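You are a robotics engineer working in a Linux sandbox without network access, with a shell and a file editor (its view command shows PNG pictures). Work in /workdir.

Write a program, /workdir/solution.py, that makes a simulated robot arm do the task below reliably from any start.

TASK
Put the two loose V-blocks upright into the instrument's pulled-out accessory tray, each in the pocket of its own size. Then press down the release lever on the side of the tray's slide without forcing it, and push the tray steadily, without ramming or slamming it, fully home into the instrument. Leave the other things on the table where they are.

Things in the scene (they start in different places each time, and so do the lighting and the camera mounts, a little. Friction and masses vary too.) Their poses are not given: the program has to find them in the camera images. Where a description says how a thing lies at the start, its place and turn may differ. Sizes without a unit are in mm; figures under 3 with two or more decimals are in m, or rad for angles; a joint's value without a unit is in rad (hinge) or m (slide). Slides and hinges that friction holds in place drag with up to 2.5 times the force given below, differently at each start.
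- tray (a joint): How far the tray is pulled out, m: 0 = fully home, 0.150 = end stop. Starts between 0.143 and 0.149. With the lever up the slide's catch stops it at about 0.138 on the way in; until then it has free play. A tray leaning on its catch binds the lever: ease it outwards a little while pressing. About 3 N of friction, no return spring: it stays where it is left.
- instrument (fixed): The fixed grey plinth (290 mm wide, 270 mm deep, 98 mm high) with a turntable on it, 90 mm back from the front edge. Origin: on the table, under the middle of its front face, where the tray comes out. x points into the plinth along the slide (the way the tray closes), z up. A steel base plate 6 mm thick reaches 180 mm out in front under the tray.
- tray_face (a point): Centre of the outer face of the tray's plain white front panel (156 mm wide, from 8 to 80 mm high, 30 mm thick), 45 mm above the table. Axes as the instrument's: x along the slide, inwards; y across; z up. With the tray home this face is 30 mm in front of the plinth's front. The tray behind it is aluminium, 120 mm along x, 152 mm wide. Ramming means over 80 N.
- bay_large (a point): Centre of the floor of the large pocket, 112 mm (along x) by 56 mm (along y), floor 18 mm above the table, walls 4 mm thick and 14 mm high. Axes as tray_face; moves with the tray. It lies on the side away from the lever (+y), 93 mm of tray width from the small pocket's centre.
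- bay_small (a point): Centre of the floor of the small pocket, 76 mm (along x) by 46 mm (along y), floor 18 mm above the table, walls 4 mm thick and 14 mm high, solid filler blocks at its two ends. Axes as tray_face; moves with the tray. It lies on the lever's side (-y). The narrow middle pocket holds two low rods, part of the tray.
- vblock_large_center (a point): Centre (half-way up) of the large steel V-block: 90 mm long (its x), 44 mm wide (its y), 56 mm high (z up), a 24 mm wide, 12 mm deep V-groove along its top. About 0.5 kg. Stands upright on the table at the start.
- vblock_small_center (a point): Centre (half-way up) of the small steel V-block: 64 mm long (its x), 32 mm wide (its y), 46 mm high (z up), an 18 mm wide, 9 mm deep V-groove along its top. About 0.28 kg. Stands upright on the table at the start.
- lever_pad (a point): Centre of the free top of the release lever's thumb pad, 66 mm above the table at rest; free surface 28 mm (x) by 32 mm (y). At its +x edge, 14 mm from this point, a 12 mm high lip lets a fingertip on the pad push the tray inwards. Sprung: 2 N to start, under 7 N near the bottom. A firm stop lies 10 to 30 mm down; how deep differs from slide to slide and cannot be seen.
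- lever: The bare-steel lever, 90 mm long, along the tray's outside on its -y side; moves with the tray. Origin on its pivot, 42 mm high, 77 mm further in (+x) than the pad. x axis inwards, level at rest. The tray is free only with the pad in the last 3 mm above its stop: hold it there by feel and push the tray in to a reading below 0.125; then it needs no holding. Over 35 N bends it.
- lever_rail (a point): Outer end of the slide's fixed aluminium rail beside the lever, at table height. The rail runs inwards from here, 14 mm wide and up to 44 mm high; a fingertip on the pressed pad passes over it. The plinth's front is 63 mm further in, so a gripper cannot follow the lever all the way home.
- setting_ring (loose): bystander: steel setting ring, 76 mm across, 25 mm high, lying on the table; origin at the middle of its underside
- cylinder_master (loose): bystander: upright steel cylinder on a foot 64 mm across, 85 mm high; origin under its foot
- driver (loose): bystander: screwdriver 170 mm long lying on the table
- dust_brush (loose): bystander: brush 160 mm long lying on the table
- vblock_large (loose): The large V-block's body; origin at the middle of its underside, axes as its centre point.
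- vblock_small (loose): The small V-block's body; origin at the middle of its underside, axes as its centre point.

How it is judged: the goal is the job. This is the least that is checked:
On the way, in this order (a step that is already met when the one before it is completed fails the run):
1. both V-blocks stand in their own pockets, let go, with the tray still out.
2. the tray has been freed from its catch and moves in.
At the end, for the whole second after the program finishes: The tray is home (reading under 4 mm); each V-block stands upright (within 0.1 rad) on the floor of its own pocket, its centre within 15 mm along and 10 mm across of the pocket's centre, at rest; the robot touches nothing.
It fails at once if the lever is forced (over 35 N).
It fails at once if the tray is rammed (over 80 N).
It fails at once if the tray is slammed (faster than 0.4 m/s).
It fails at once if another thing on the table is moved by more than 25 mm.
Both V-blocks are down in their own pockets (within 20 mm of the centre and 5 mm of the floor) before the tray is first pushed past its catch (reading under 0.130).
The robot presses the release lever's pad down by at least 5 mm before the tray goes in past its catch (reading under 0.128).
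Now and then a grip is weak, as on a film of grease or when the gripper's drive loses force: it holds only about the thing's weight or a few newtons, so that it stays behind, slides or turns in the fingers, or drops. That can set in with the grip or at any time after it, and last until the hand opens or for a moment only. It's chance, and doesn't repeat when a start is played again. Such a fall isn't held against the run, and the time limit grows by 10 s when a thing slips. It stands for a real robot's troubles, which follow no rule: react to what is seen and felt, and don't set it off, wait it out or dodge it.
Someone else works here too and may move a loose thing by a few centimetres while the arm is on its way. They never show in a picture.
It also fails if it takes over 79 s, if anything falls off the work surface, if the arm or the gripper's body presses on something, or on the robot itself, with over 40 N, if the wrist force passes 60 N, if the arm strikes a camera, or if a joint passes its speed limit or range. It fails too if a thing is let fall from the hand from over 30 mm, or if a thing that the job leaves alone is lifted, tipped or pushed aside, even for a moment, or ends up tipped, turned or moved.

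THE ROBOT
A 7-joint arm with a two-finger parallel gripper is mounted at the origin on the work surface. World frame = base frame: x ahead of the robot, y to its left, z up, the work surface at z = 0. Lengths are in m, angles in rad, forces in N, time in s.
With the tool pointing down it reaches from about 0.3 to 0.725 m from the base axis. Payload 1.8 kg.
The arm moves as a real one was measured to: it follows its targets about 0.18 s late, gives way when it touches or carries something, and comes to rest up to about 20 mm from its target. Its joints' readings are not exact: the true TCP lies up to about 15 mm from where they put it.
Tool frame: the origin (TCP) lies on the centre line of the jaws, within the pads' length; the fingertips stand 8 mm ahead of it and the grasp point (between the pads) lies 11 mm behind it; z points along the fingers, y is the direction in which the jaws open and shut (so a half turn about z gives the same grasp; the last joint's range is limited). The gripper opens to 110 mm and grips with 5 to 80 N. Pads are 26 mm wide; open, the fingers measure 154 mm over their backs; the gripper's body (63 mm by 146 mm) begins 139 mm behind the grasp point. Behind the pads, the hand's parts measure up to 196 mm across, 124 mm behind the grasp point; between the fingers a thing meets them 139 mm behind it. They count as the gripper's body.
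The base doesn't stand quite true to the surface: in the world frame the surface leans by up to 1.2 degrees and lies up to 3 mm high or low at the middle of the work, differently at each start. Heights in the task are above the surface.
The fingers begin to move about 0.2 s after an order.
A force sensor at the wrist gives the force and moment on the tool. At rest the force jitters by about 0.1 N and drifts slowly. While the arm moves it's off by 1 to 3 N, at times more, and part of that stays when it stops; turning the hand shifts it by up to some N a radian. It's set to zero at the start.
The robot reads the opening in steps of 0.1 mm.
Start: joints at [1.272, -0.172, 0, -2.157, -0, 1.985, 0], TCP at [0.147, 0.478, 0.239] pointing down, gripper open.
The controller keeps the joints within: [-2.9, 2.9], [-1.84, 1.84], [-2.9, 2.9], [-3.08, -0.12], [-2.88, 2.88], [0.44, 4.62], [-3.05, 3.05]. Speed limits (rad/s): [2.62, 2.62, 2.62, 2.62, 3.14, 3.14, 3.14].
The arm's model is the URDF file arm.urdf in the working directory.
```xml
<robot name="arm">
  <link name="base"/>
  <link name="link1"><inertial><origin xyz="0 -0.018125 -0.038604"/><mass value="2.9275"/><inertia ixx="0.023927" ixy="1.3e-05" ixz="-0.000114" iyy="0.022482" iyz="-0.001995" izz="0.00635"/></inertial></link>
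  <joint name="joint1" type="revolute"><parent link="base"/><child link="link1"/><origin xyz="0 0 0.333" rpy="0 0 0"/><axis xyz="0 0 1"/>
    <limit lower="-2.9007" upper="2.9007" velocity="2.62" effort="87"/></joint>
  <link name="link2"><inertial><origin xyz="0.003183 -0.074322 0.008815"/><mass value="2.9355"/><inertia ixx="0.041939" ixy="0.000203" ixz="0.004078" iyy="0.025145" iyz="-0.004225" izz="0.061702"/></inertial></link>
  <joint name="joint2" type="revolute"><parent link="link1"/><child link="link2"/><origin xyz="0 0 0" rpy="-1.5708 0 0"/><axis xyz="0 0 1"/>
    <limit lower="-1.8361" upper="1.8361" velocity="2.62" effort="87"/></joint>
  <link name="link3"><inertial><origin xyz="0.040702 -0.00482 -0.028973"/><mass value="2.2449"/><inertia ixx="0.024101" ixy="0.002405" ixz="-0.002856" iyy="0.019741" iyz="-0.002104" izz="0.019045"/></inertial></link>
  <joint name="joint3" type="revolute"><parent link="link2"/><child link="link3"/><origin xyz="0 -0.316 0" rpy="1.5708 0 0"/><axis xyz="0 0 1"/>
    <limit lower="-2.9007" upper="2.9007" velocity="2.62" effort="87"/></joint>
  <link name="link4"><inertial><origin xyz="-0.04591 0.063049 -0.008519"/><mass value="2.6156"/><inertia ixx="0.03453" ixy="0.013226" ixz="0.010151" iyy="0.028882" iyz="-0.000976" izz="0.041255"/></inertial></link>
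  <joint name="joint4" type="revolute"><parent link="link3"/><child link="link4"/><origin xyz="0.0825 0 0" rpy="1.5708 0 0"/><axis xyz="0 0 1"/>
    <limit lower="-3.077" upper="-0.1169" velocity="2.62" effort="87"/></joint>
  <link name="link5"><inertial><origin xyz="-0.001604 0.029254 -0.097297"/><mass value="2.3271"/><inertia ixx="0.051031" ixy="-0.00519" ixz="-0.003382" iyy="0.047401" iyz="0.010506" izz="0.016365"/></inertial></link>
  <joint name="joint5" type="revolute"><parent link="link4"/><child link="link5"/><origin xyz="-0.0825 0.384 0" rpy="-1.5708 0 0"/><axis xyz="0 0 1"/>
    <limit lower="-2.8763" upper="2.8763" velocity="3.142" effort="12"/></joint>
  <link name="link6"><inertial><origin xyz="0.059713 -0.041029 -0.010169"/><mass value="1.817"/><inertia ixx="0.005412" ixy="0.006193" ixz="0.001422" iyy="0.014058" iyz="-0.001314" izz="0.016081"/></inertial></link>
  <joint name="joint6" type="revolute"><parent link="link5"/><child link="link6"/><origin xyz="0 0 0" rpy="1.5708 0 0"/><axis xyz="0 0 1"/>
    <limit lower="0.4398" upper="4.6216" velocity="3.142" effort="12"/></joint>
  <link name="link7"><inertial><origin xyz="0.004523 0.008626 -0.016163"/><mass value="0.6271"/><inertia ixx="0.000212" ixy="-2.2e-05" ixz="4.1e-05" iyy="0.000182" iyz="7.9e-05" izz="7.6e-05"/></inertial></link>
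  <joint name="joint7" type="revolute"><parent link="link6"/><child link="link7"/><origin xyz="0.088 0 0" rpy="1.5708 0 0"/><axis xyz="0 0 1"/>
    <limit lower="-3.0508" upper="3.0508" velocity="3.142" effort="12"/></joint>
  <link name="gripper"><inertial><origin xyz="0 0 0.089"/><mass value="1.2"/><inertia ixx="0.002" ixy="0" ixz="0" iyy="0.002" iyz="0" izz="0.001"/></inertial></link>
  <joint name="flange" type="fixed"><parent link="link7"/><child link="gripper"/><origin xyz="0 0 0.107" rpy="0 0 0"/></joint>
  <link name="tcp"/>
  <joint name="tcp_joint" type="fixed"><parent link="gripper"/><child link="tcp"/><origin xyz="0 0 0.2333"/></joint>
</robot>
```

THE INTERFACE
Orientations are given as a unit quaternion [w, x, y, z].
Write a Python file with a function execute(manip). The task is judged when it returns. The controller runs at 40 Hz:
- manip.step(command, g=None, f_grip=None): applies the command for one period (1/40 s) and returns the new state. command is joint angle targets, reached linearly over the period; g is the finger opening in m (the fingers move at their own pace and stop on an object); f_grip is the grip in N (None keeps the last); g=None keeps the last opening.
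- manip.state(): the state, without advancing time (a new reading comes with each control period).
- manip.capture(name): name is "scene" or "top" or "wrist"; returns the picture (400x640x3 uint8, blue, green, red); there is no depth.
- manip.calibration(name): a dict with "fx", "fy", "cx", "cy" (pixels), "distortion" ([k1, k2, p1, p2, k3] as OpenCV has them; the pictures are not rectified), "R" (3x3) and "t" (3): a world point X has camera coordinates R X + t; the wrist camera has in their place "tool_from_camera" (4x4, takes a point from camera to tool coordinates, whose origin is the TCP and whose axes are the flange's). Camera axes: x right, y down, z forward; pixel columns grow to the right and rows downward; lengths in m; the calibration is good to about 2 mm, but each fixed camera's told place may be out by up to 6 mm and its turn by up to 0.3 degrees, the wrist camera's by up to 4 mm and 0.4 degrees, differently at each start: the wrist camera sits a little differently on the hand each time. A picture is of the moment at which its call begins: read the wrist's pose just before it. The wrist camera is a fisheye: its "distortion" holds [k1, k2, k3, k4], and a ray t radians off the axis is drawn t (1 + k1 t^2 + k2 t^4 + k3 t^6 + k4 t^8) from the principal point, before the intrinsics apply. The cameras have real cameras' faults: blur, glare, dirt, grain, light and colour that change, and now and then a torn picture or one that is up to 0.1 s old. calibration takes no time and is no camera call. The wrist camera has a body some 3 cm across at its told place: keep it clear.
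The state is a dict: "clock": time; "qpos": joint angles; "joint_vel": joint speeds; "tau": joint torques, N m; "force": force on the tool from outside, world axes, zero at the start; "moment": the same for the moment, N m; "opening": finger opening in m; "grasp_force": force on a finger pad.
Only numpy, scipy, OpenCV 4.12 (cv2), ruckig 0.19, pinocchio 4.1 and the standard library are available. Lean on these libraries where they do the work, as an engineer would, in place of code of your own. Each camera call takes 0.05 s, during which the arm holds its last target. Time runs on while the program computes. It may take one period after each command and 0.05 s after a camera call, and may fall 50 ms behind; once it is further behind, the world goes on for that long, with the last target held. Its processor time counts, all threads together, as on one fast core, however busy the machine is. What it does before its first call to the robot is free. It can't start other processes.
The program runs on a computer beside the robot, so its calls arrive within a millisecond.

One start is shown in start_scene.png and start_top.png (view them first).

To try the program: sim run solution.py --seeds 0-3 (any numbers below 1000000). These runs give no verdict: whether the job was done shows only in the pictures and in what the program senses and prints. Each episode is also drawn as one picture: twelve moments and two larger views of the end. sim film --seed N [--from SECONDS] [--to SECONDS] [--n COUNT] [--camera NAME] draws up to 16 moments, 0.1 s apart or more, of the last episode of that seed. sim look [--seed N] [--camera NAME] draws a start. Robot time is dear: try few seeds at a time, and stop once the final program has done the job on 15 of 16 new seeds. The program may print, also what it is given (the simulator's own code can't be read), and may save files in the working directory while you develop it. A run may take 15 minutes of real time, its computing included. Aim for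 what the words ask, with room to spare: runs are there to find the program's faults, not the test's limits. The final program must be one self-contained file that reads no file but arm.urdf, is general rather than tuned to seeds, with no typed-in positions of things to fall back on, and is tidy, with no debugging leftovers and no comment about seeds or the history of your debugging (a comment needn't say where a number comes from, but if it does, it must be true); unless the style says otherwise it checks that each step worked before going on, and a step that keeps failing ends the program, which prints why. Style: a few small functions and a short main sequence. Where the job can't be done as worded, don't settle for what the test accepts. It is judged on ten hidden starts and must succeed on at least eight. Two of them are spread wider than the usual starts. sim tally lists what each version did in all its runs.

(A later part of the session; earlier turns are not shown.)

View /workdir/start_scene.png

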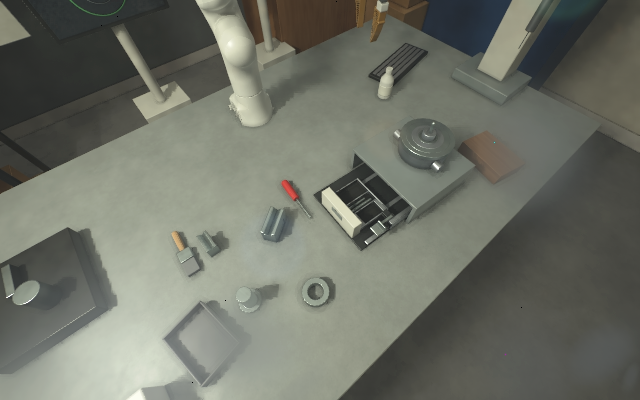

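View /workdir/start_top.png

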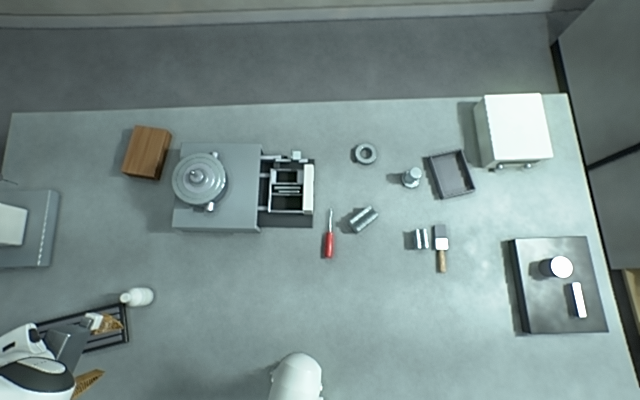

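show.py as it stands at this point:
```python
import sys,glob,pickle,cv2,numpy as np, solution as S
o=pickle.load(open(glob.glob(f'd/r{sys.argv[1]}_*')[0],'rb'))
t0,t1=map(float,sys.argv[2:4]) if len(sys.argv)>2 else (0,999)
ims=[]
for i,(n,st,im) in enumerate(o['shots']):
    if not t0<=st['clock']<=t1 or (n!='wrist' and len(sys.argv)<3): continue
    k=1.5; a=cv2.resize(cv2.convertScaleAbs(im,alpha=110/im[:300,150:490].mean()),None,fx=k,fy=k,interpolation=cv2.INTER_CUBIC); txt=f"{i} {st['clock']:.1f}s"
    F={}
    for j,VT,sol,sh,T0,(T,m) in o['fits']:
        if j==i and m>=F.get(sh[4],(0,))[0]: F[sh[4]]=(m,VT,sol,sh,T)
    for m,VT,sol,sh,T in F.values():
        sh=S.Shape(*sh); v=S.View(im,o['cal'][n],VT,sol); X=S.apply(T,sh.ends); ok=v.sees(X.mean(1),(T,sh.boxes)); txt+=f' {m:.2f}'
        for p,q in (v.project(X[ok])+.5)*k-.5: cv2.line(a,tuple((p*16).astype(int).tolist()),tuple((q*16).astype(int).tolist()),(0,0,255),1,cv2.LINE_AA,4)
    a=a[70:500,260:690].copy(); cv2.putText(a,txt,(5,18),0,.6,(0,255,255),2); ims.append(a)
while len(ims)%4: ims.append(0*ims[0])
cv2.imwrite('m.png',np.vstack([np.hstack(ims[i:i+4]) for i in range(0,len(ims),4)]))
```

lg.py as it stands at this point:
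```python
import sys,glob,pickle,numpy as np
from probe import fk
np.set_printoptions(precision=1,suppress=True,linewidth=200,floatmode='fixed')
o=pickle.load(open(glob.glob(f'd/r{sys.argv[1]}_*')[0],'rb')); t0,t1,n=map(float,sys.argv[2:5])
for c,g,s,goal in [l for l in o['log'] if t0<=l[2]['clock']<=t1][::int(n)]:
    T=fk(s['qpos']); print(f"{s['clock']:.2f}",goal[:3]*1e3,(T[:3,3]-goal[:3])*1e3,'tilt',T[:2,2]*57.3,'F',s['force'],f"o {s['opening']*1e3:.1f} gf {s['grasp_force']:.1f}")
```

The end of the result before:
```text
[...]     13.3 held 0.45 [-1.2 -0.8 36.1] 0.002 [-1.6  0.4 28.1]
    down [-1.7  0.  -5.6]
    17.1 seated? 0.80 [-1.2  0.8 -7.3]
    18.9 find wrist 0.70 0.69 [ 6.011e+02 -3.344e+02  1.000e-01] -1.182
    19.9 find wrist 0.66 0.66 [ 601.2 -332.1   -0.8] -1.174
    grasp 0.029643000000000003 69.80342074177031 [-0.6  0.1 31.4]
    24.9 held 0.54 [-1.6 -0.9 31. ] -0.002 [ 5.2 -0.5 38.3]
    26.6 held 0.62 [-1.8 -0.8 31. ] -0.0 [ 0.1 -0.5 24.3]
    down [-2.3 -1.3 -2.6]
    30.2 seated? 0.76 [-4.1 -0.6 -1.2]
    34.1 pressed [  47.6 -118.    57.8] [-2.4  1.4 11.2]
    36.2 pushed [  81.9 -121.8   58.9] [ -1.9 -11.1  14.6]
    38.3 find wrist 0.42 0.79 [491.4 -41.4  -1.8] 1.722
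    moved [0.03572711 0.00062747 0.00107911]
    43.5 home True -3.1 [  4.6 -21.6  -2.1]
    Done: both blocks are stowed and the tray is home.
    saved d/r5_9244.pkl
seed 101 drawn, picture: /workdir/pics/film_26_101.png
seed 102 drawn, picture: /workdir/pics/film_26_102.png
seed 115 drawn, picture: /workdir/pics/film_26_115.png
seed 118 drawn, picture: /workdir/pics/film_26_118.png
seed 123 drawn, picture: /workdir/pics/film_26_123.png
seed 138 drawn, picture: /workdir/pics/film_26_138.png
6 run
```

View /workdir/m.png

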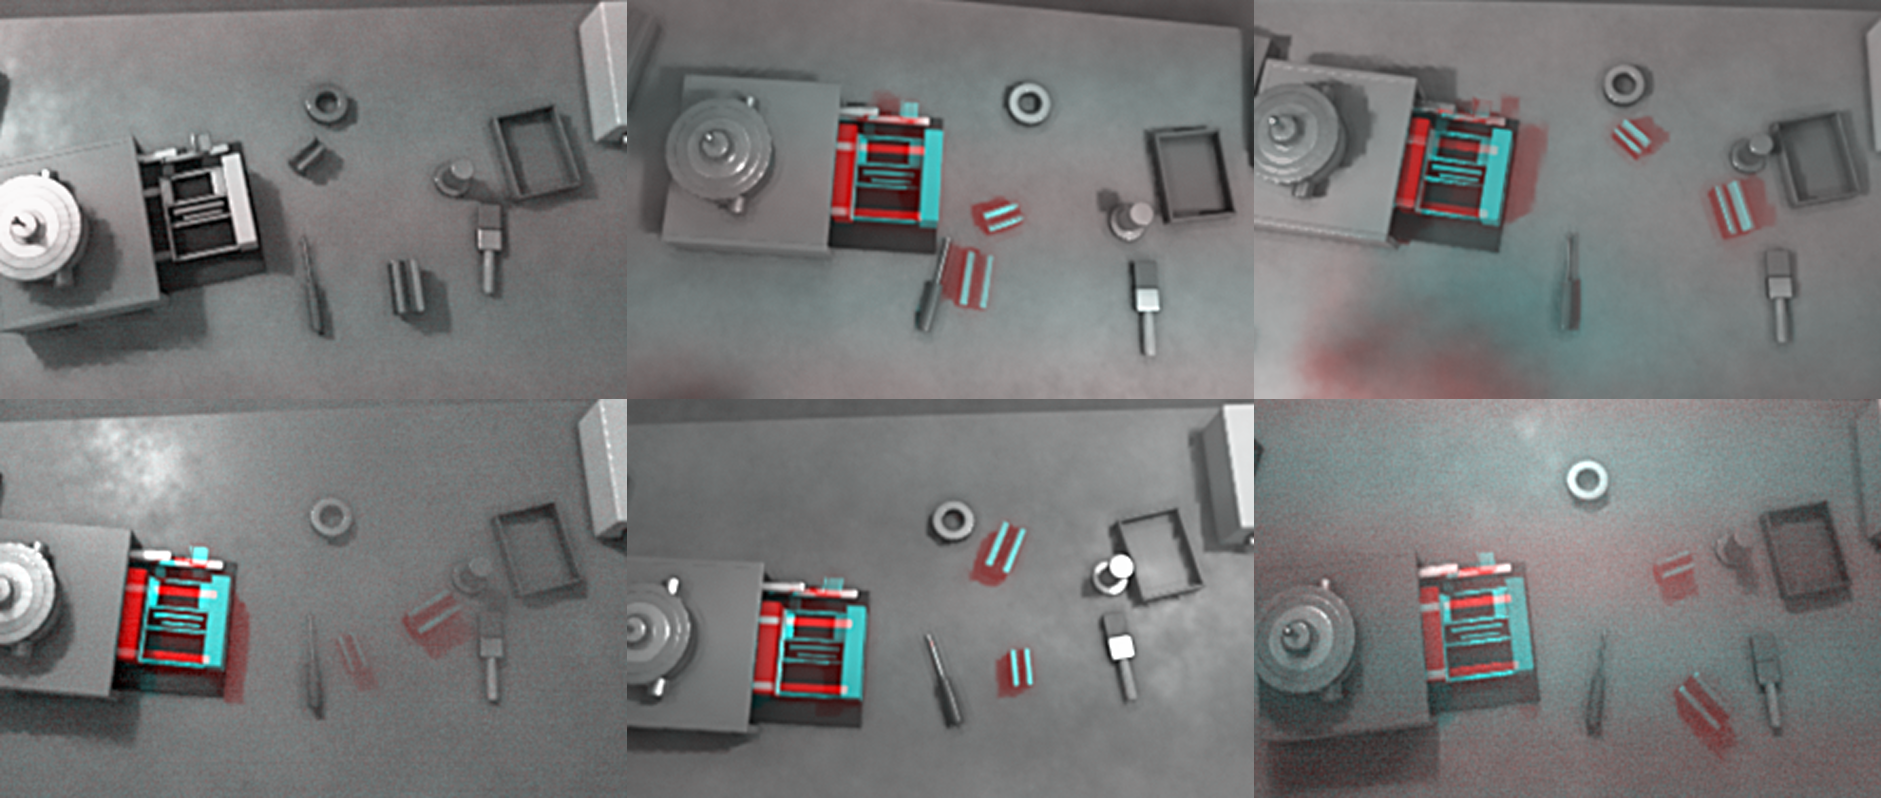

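```bash
cd /workdir; python3 show.py 0 5 33; python3 lg.py 0 24.7 29 4
```

View /workdir/m.png

```text
24.74 [597.5  59.0  90.9] [ 0.6  0.7 -1.6] tilt [-0.1  0.4] F [-2.1 -2.5 -2.6] o 29.6 gf 69.8
24.84 [598.1  58.5  89.0] [0.4 1.5 1.3] tilt [-0.0  0.4] F [-2.1 -2.4 -2.4] o 29.6 gf 69.8
24.94 [599.9  56.7  82.6] [-1.3  3.3  7.7] tilt [0.0 0.4] F [-2.1 -2.5 -2.1] o 29.6 gf 69.8
25.04 [601.7  55.0  76.6] [-1.8  4.9 11.8] tilt [0.2 0.4] F [-1.7 -2.3 -1.7] o 29.6 gf 69.8
25.14 [602.1  54.6  75.1] [-0.8  4.6  8.5] tilt [0.3 0.4] F [-1.7 -2.6 -2.6] o 29.6 gf 69.8
25.24 [602.1  54.6  75.1] [-2.6  3.2  3.0] tilt [-0.2  0.4] F [-2.4 -2.3 -3.2] o 29.6 gf 69.8
25.34 [602.1  54.6  75.1] [-2.7  2.5  0.2] tilt [-0.3  0.4] F [-2.0 -2.7 -3.0] o 29.6 gf 69.8
25.44 [602.1  54.6  75.1] [-1.1  2.2 -0.5] tilt [-0.1  0.4] F [-1.7 -2.5 -2.6] o 29.6 gf 69.8
25.54 [602.1  54.6  75.1] [-0.5  2.2 -0.1] tilt [0.0 0.4] F [-2.1 -2.4 -2.5] o 29.6 gf 69.8
25.64 [602.1  54.6  75.1] [0.1 2.2 0.4] tilt [0.1 0.4] F [-1.8 -2.4 -2.4] o 29.6 gf 69.8
25.74 [602.1  54.6  75.1] [0.3 2.2 0.5] tilt [0.1 0.4] F [-1.9 -2.5 -2.3] o 29.6 gf 69.8
25.84 [602.1  54.6  75.1] [0.3 2.2 0.5] tilt [0.1 0.4] F [-2.0 -2.5 -2.4] o 29.6 gf 69.8
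25.94 [602.1  54.6  75.1] [0.3 2.2 0.5] tilt [0.1 0.4] F [-1.9 -2.4 -2.4] o 29.6 gf 69.8
26.04 [602.1  54.6  75.1] [0.3 2.2 0.5] tilt [0.1 0.4] F [-1.9 -2.5 -2.4] o 29.6 gf 69.8
26.14 [602.1  54.6  75.1] [0.3 2.1 0.5] tilt [0.1 0.4] F [-2.0 -2.5 -2.5] o 29.6 gf 69.8
26.24 [602.1  54.6  75.1] [0.3 2.1 0.5] tilt [0.1 0.4] F [-1.9 -2.4 -2.4] o 29.6 gf 69.8
26.34 [602.1  54.6  75.1] [0.3 1.9 0.5] tilt [0.1 0.4] F [-2.0 -2.4 -2.4] o 29.6 gf 69.8
26.44 [602.1  54.6  75.1] [0.3 1.7 0.5] tilt [0.1 0.3] F [-1.9 -2.3 -2.4] o 29.6 gf 69.8
26.59 [602.1  54.6  73.2] [0.4 1.2 2.4] tilt [0.1 0.3] F [-1.9 -2.4 -2.6] o 29.6 gf 69.8
26.69 [602.1  54.6  70.7] [0.2 1.0 4.4] tilt [0.1 0.3] F [-1.7 -2.4 -2.2] o 29.6 gf 69.8
26.79 [602.1  54.6  68.2] [-0.4  0.8  5.3] tilt [-0.1  0.2] F [-1.8 -2.5 -2.2] o 29.6 gf 69.8
26.89 [602.1  54.6  65.7] [-0.2  0.7  5.2] tilt [-0.1  0.2] F [-2.1 -2.6 -2.3] o 29.6 gf 69.8
26.99 [602.1  54.6  63.2] [0.4 0.7 4.6] tilt [-0.0  0.2] F [-2.0 -2.4 -2.3] o 29.6 gf 69.8
27.09 [602.1  54.6  60.7] [0.4 0.7 4.0] tilt [-0.0  0.2] F [-2.1 -2.5 -2.6] o 29.6 gf 69.8
27.19 [602.1  54.6  58.2] [0.0 0.6 3.8] tilt [-0.0  0.2] F [-1.8 -2.6 -2.6] o 29.6 gf 69.8
27.29 [602.1  54.6  55.7] [-0.2  0.6  4.3] tilt [-0.1  0.2] F [-2.1 -2.3 -2.3] o 29.6 gf 69.8
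27.39 [602.1  54.6  53.2] [0.2 0.6 5.0] tilt [-0.0  0.2] F [-3.3 -2.1  4.7] o 29.6 gf 69.8
27.49 [602.2  54.7  54.2] [1.2 0.5 4.1] tilt [0.1 0.2] F [-3.1 -2.3  1.2] o 29.6 gf 69.8
27.59 [602.3  55.1  57.3] [1.1 0.1 1.0] tilt [0.1 0.2] F [-3.1 -2.2  1.4] o 29.6 gf 69.8
27.69 [602.3  55.2  58.2] [ 1.0 -0.0  0.1] tilt [0.1 0.2] F [-3.2 -2.0  1.5] o 29.6 gf 69.8
27.79 [602.3  55.2  58.2] [ 1.0 -0.1  0.0] tilt [0.1 0.2] F [-3.0 -1.9  1.6] o 29.6 gf 69.8
27.89 [602.3  55.2  58.2] [ 1.0 -0.1  0.0] tilt [0.1 0.2] F [-2.6 -2.1  1.2] o 29.6 gf 69.8
27.99 [602.3  55.2  58.2] [ 0.4 -0.4 -0.1] tilt [0.0 0.1] F [-2.7 -2.6 -0.7] o 47.4 gf 0.4
28.09 [602.3  55.2  58.2] [-0.5 -0.7 -0.5] tilt [-0.1  0.0] F [-2.5 -2.5 -0.6] o 51.4 gf 0.3
28.19 [602.3  55.2  58.2] [-0.6 -0.8 -0.6] tilt [-0.1  0.0] F [-2.6 -2.4 -0.6] o 51.9 gf 0.4
28.29 [602.3  55.2  58.2] [-0.6 -0.9 -0.6] tilt [-0.1  0.0] F [-2.7 -2.3 -0.6] o 52.0 gf 0.4
28.39 [602.3  55.2  59.2] [-0.6 -0.9 -1.6] tilt [-0.1  0.0] F [-2.7 -2.3 -0.5] o 52.0 gf 0.4
28.49 [602.3  55.2  66.2] [-0.8 -0.9 -8.6] tilt [-0.1  0.0] F [-2.6 -2.5 -0.6] o 52.0 gf 0.3
28.59 [602.3  55.2  82.2] [ -1.7  -1.1 -23.4] tilt [-0.4 -0.0] F [-2.4 -2.9 -2.0] o 52.0 gf 0.3
28.69 [602.3  55.2 103.2] [ -1.9  -1.2 -36.5] tilt [-0.7 -0.1] F [-2.5 -2.9 -2.0] o 52.0 gf 0.3
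28.79 [602.3  55.2 123.0] [ -0.4  -1.2 -38.9] tilt [-0.7 -0.1] F [-1.4 -3.1 -2.2] o 52.0 gf 0.0
28.89 [602.3  55.2 135.9] [  2.1  -1.0 -27.7] tilt [-0.4 -0.1] F [-1.7 -1.3 -0.3] o 52.0 gf 0.0
28.99 [602.3  55.2 140.0] [ 2.6 -1.0 -9.9] tilt [ 0.1 -0.1] F [-2.3 -2.1  2.3] o 52.0 gf 0.0
```

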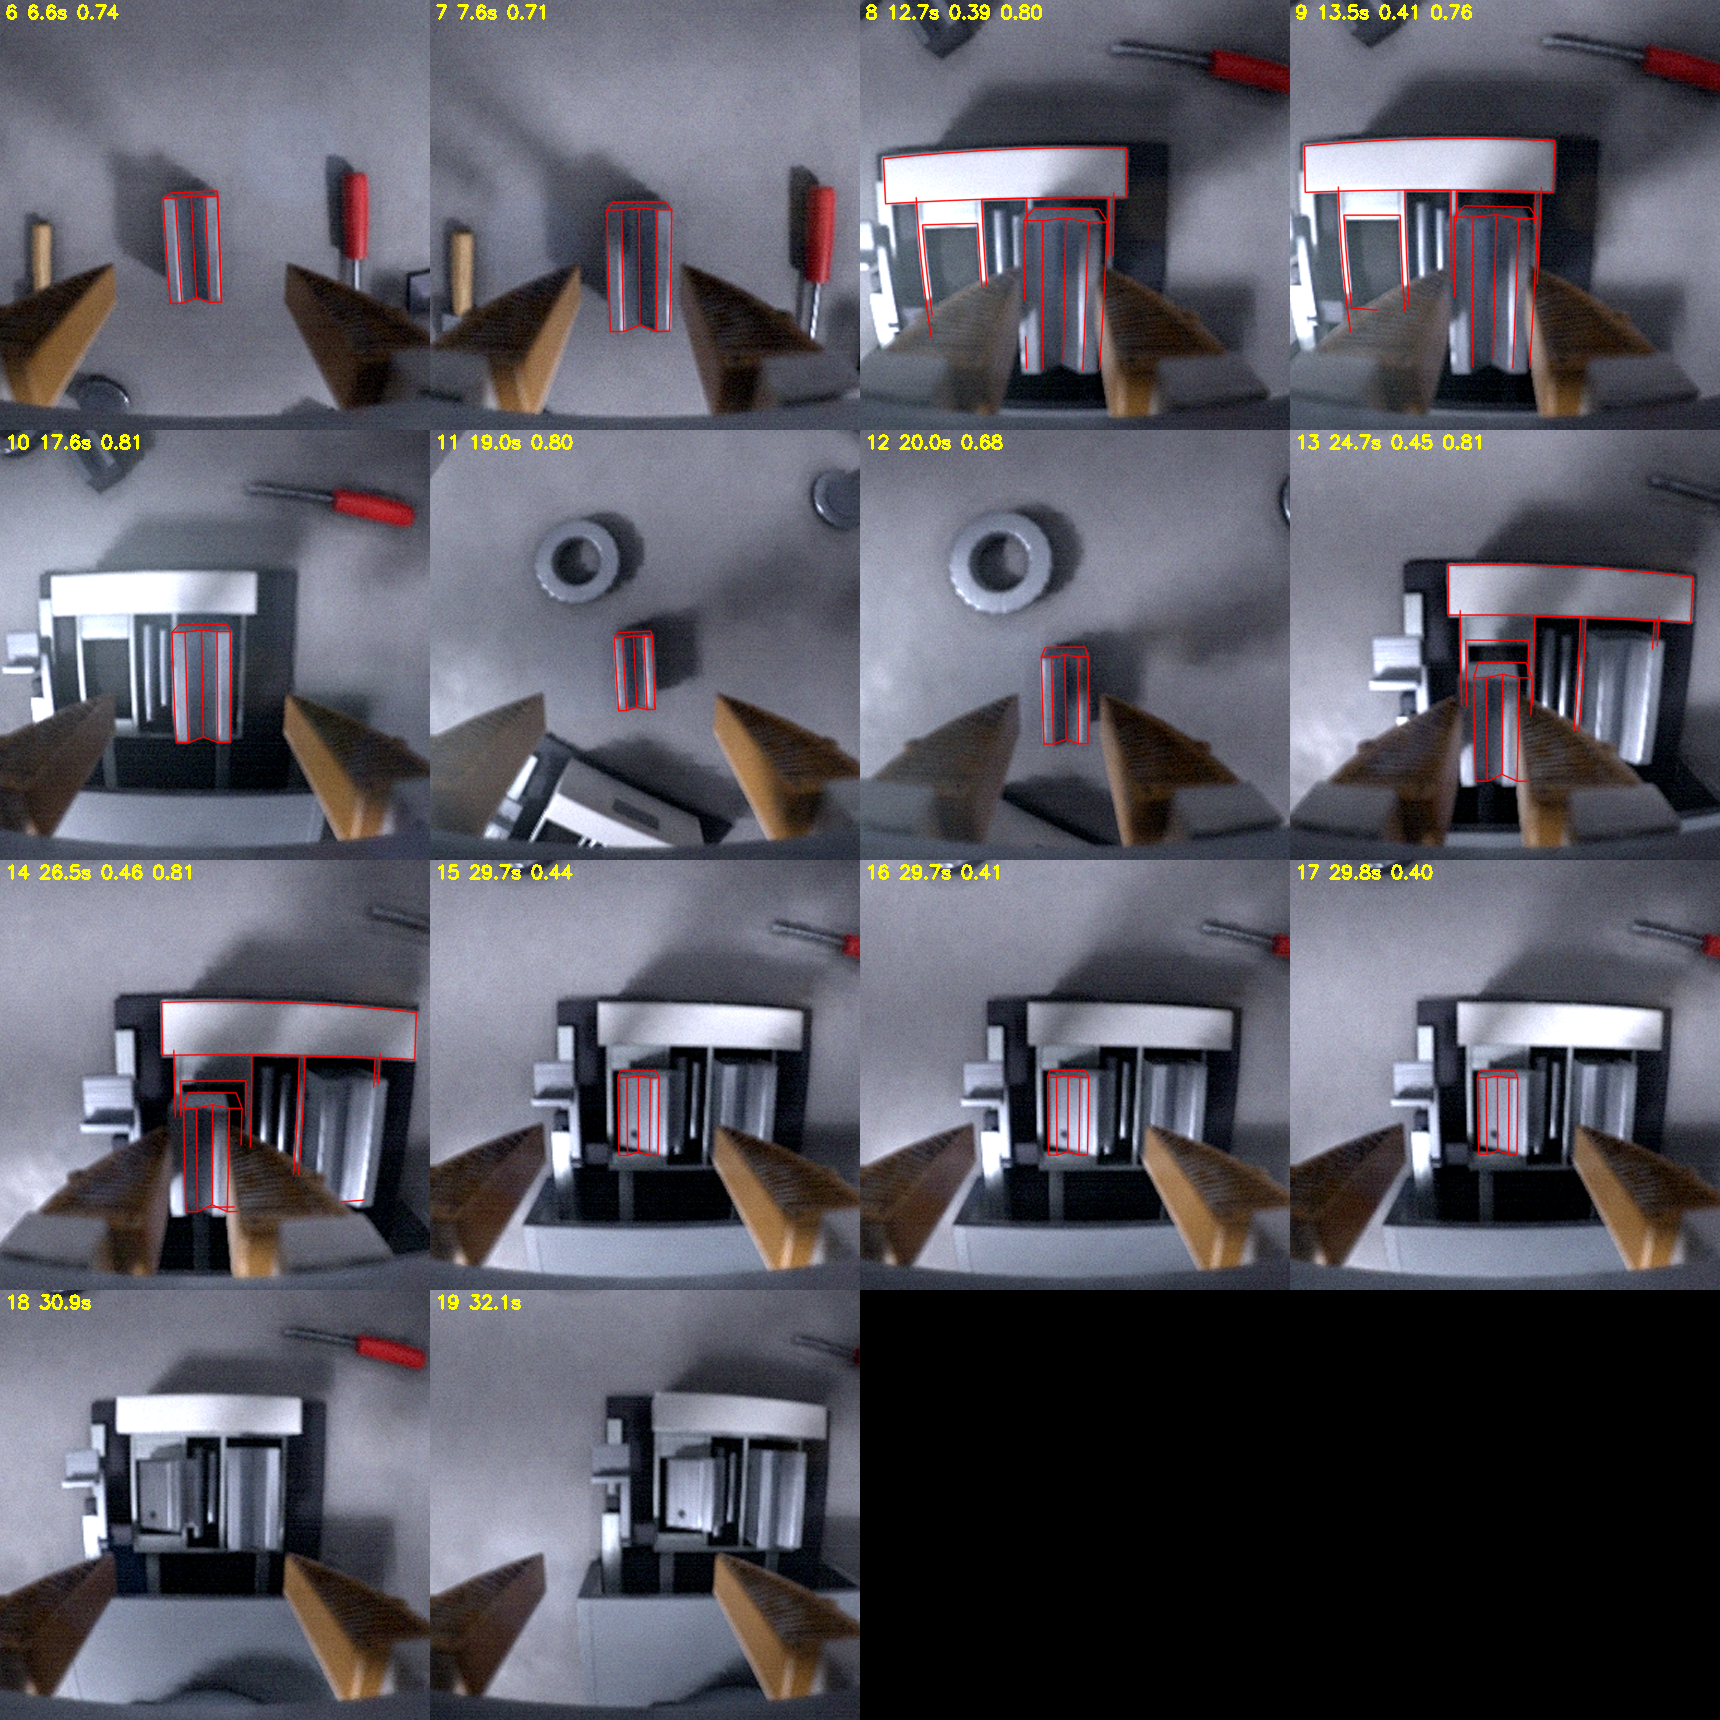

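```bash
cd /workdir; python3 lg.py 3 14.9 16.9 4; echo; python3 lg.py 4 25.8 27.5 4
```

```text
14.90 [487.0 102.0  90.3] [-0.8  1.6 -0.0] tilt [-0.1  0.3] F [ 0.8 -3.3 -6.2] o 41.7 gf 69.8
15.00 [487.0 102.0  90.3] [-0.8  1.4 -0.0] tilt [-0.1  0.3] F [ 1.0 -3.3 -6.4] o 41.7 gf 69.8
15.15 [487.0 102.0  89.7] [-0.7  1.1  0.6] tilt [-0.1  0.2] F [ 0.9 -3.3 -6.3] o 41.7 gf 69.8
15.25 [487.0 102.0  87.2] [-0.5  1.0  3.0] tilt [-0.1  0.2] F [ 0.6 -3.2 -5.8] o 41.7 gf 69.8
15.35 [487.0 102.0  84.7] [0.7 1.2 4.3] tilt [0.1 0.2] F [ 0.7 -3.3 -6.0] o 41.7 gf 69.8
15.45 [487.0 102.0  82.2] [1.2 1.3 4.4] tilt [0.1 0.2] F [ 0.9 -2.9 -6.2] o 41.7 gf 69.8
15.55 [487.0 102.0  79.7] [0.7 1.2 3.7] tilt [0.0 0.2] F [ 0.7 -3.5 -6.5] o 41.7 gf 69.8
15.65 [487.0 102.0  77.2] [-0.1  1.0  3.2] tilt [-0.0  0.2] F [ 1.0 -3.2 -6.6] o 41.7 gf 69.8
15.75 [487.0 102.0  74.7] [-0.7  0.9  3.3] tilt [-0.1  0.1] F [ 0.8 -2.9 -6.5] o 41.7 gf 69.8
15.85 [487.0 102.0  72.2] [-0.5  0.9  3.9] tilt [-0.1  0.1] F [ 1.0 -3.2 -6.3] o 41.7 gf 69.8
15.95 [487.0 102.0  69.7] [0.6 1.1 4.2] tilt [0.0 0.2] F [ 0.9 -3.2 -6.1] o 41.7 gf 69.8
16.05 [487.0 102.0  67.2] [1.2 1.2 3.9] tilt [0.1 0.2] F [ 0.9 -3.0 -6.1] o 41.7 gf 69.8
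16.15 [487.0 102.0  64.7] [0.4 1.0 3.4] tilt [0.0 0.2] F [ 1.2 -3.0 -6.3] o 41.7 gf 69.8
16.25 [487.0 102.0  62.2] [-1.1  0.7  3.4] tilt [-0.2  0.1] F [ 0.7 -3.1 -6.5] o 41.7 gf 69.8
16.35 [487.0 102.0  59.7] [-0.7  0.8  3.9] tilt [-0.1  0.1] F [ 0.9 -3.1 -6.3] o 41.7 gf 69.8
16.45 [487.0 102.0  57.2] [0.8 1.1 4.1] tilt [0.1 0.2] F [ 1.2 -3.2 -6.3] o 41.7 gf 69.8
16.55 [487.0 102.1  56.1] [1.2 1.3 4.1] tilt [0.1 0.2] F [-0.5 -2.3 -1.0] o 41.7 gf 69.9
16.65 [487.6 102.7  58.3] [0.5 0.7 1.8] tilt [0.1 0.2] F [-0.6 -2.5 -1.6] o 41.7 gf 69.9
16.75 [488.1 103.3  60.1] [0.0 0.1 0.0] tilt [0.1 0.2] F [-0.4 -2.4 -1.7] o 41.7 gf 69.9
16.85 [488.1 103.3  60.1] [ 0.0  0.1 -0.0] tilt [0.1 0.2] F [-0.4 -2.3 -0.6] o 41.7 gf 69.9

25.80 [525.1  64.7  72.5] [-1.8  0.7  1.9] tilt [-0.3 -0.0] F [ 0.4 -0.4 -4.4] o 29.6 gf 70.0
25.90 [525.1  64.7  72.5] [-1.1  0.5  0.2] tilt [-0.2 -0.0] F [ 0.8 -0.2 -4.0] o 29.6 gf 70.0
26.00 [525.1  64.7  72.5] [0.2 0.6 0.1] tilt [-0.0  0.0] F [ 0.5 -0.0 -3.5] o 29.6 gf 70.0
26.15 [525.1  64.7  70.0] [0.6 0.7 2.7] tilt [0.0 0.0] F [ 0.4 -0.1 -3.4] o 29.6 gf 70.0
26.25 [525.1  64.7  67.5] [1.0 0.7 4.8] tilt [0.1 0.0] F [ 0.5 -0.1 -3.4] o 29.6 gf 70.0
26.35 [525.1  64.7  65.0] [0.9 0.7 5.7] tilt [0.2 0.0] F [ 0.8 -0.1 -3.3] o 29.6 gf 70.0
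26.45 [525.1  64.7  62.5] [0.7 0.7 5.8] tilt [0.1 0.0] F [ 0.5  0.1 -3.2] o 29.6 gf 70.0
26.55 [525.1  64.7  60.0] [0.9 0.7 5.3] tilt [0.1 0.0] F [ 0.9 -0.3 -3.2] o 29.6 gf 70.0
26.65 [525.1  64.7  57.5] [1.0 0.8 4.7] tilt [0.1 0.0] F [ 0.6 -0.2 -3.4] o 29.6 gf 70.0
26.75 [525.1  64.7  55.0] [0.7 0.8 4.2] tilt [0.1 0.0] F [ 0.4  0.1 -3.7] o 29.6 gf 70.0
26.85 [525.1  64.7  52.5] [0.4 0.7 4.2] tilt [0.0 0.0] F [ 0.5 -0.1 -3.3] o 29.6 gf 70.0
26.95 [525.1  64.7  50.0] [0.4 0.7 4.7] tilt [0.0 0.0] F [ 0.7  0.0 -3.6] o 29.6 gf 70.0
27.05 [525.1  64.7  47.5] [0.8 0.8 5.1] tilt [0.1 0.0] F [ 0.3  0.1 -3.7] o 29.6 gf 70.0
27.15 [525.1  64.7  45.0] [1.1 0.8 5.2] tilt [0.1 0.0] F [ 0.6  0.0 -3.6] o 29.6 gf 70.0
27.25 [525.1  64.7  42.5] [1.2 0.9 5.0] tilt [0.2 0.1] F [ 0.6 -0.1 -3.6] o 29.6 gf 70.0
27.35 [525.1  64.7  41.4] [1.7 0.9 5.3] tilt [0.2 0.1] F [-0.2  0.3  0.4] o 29.6 gf 70.0
27.45 [525.7  65.1  43.8] [1.1 0.5 2.8] tilt [0.2 0.1] F [-1.6  0.1  1.7] o 29.6 gf 70.0
```

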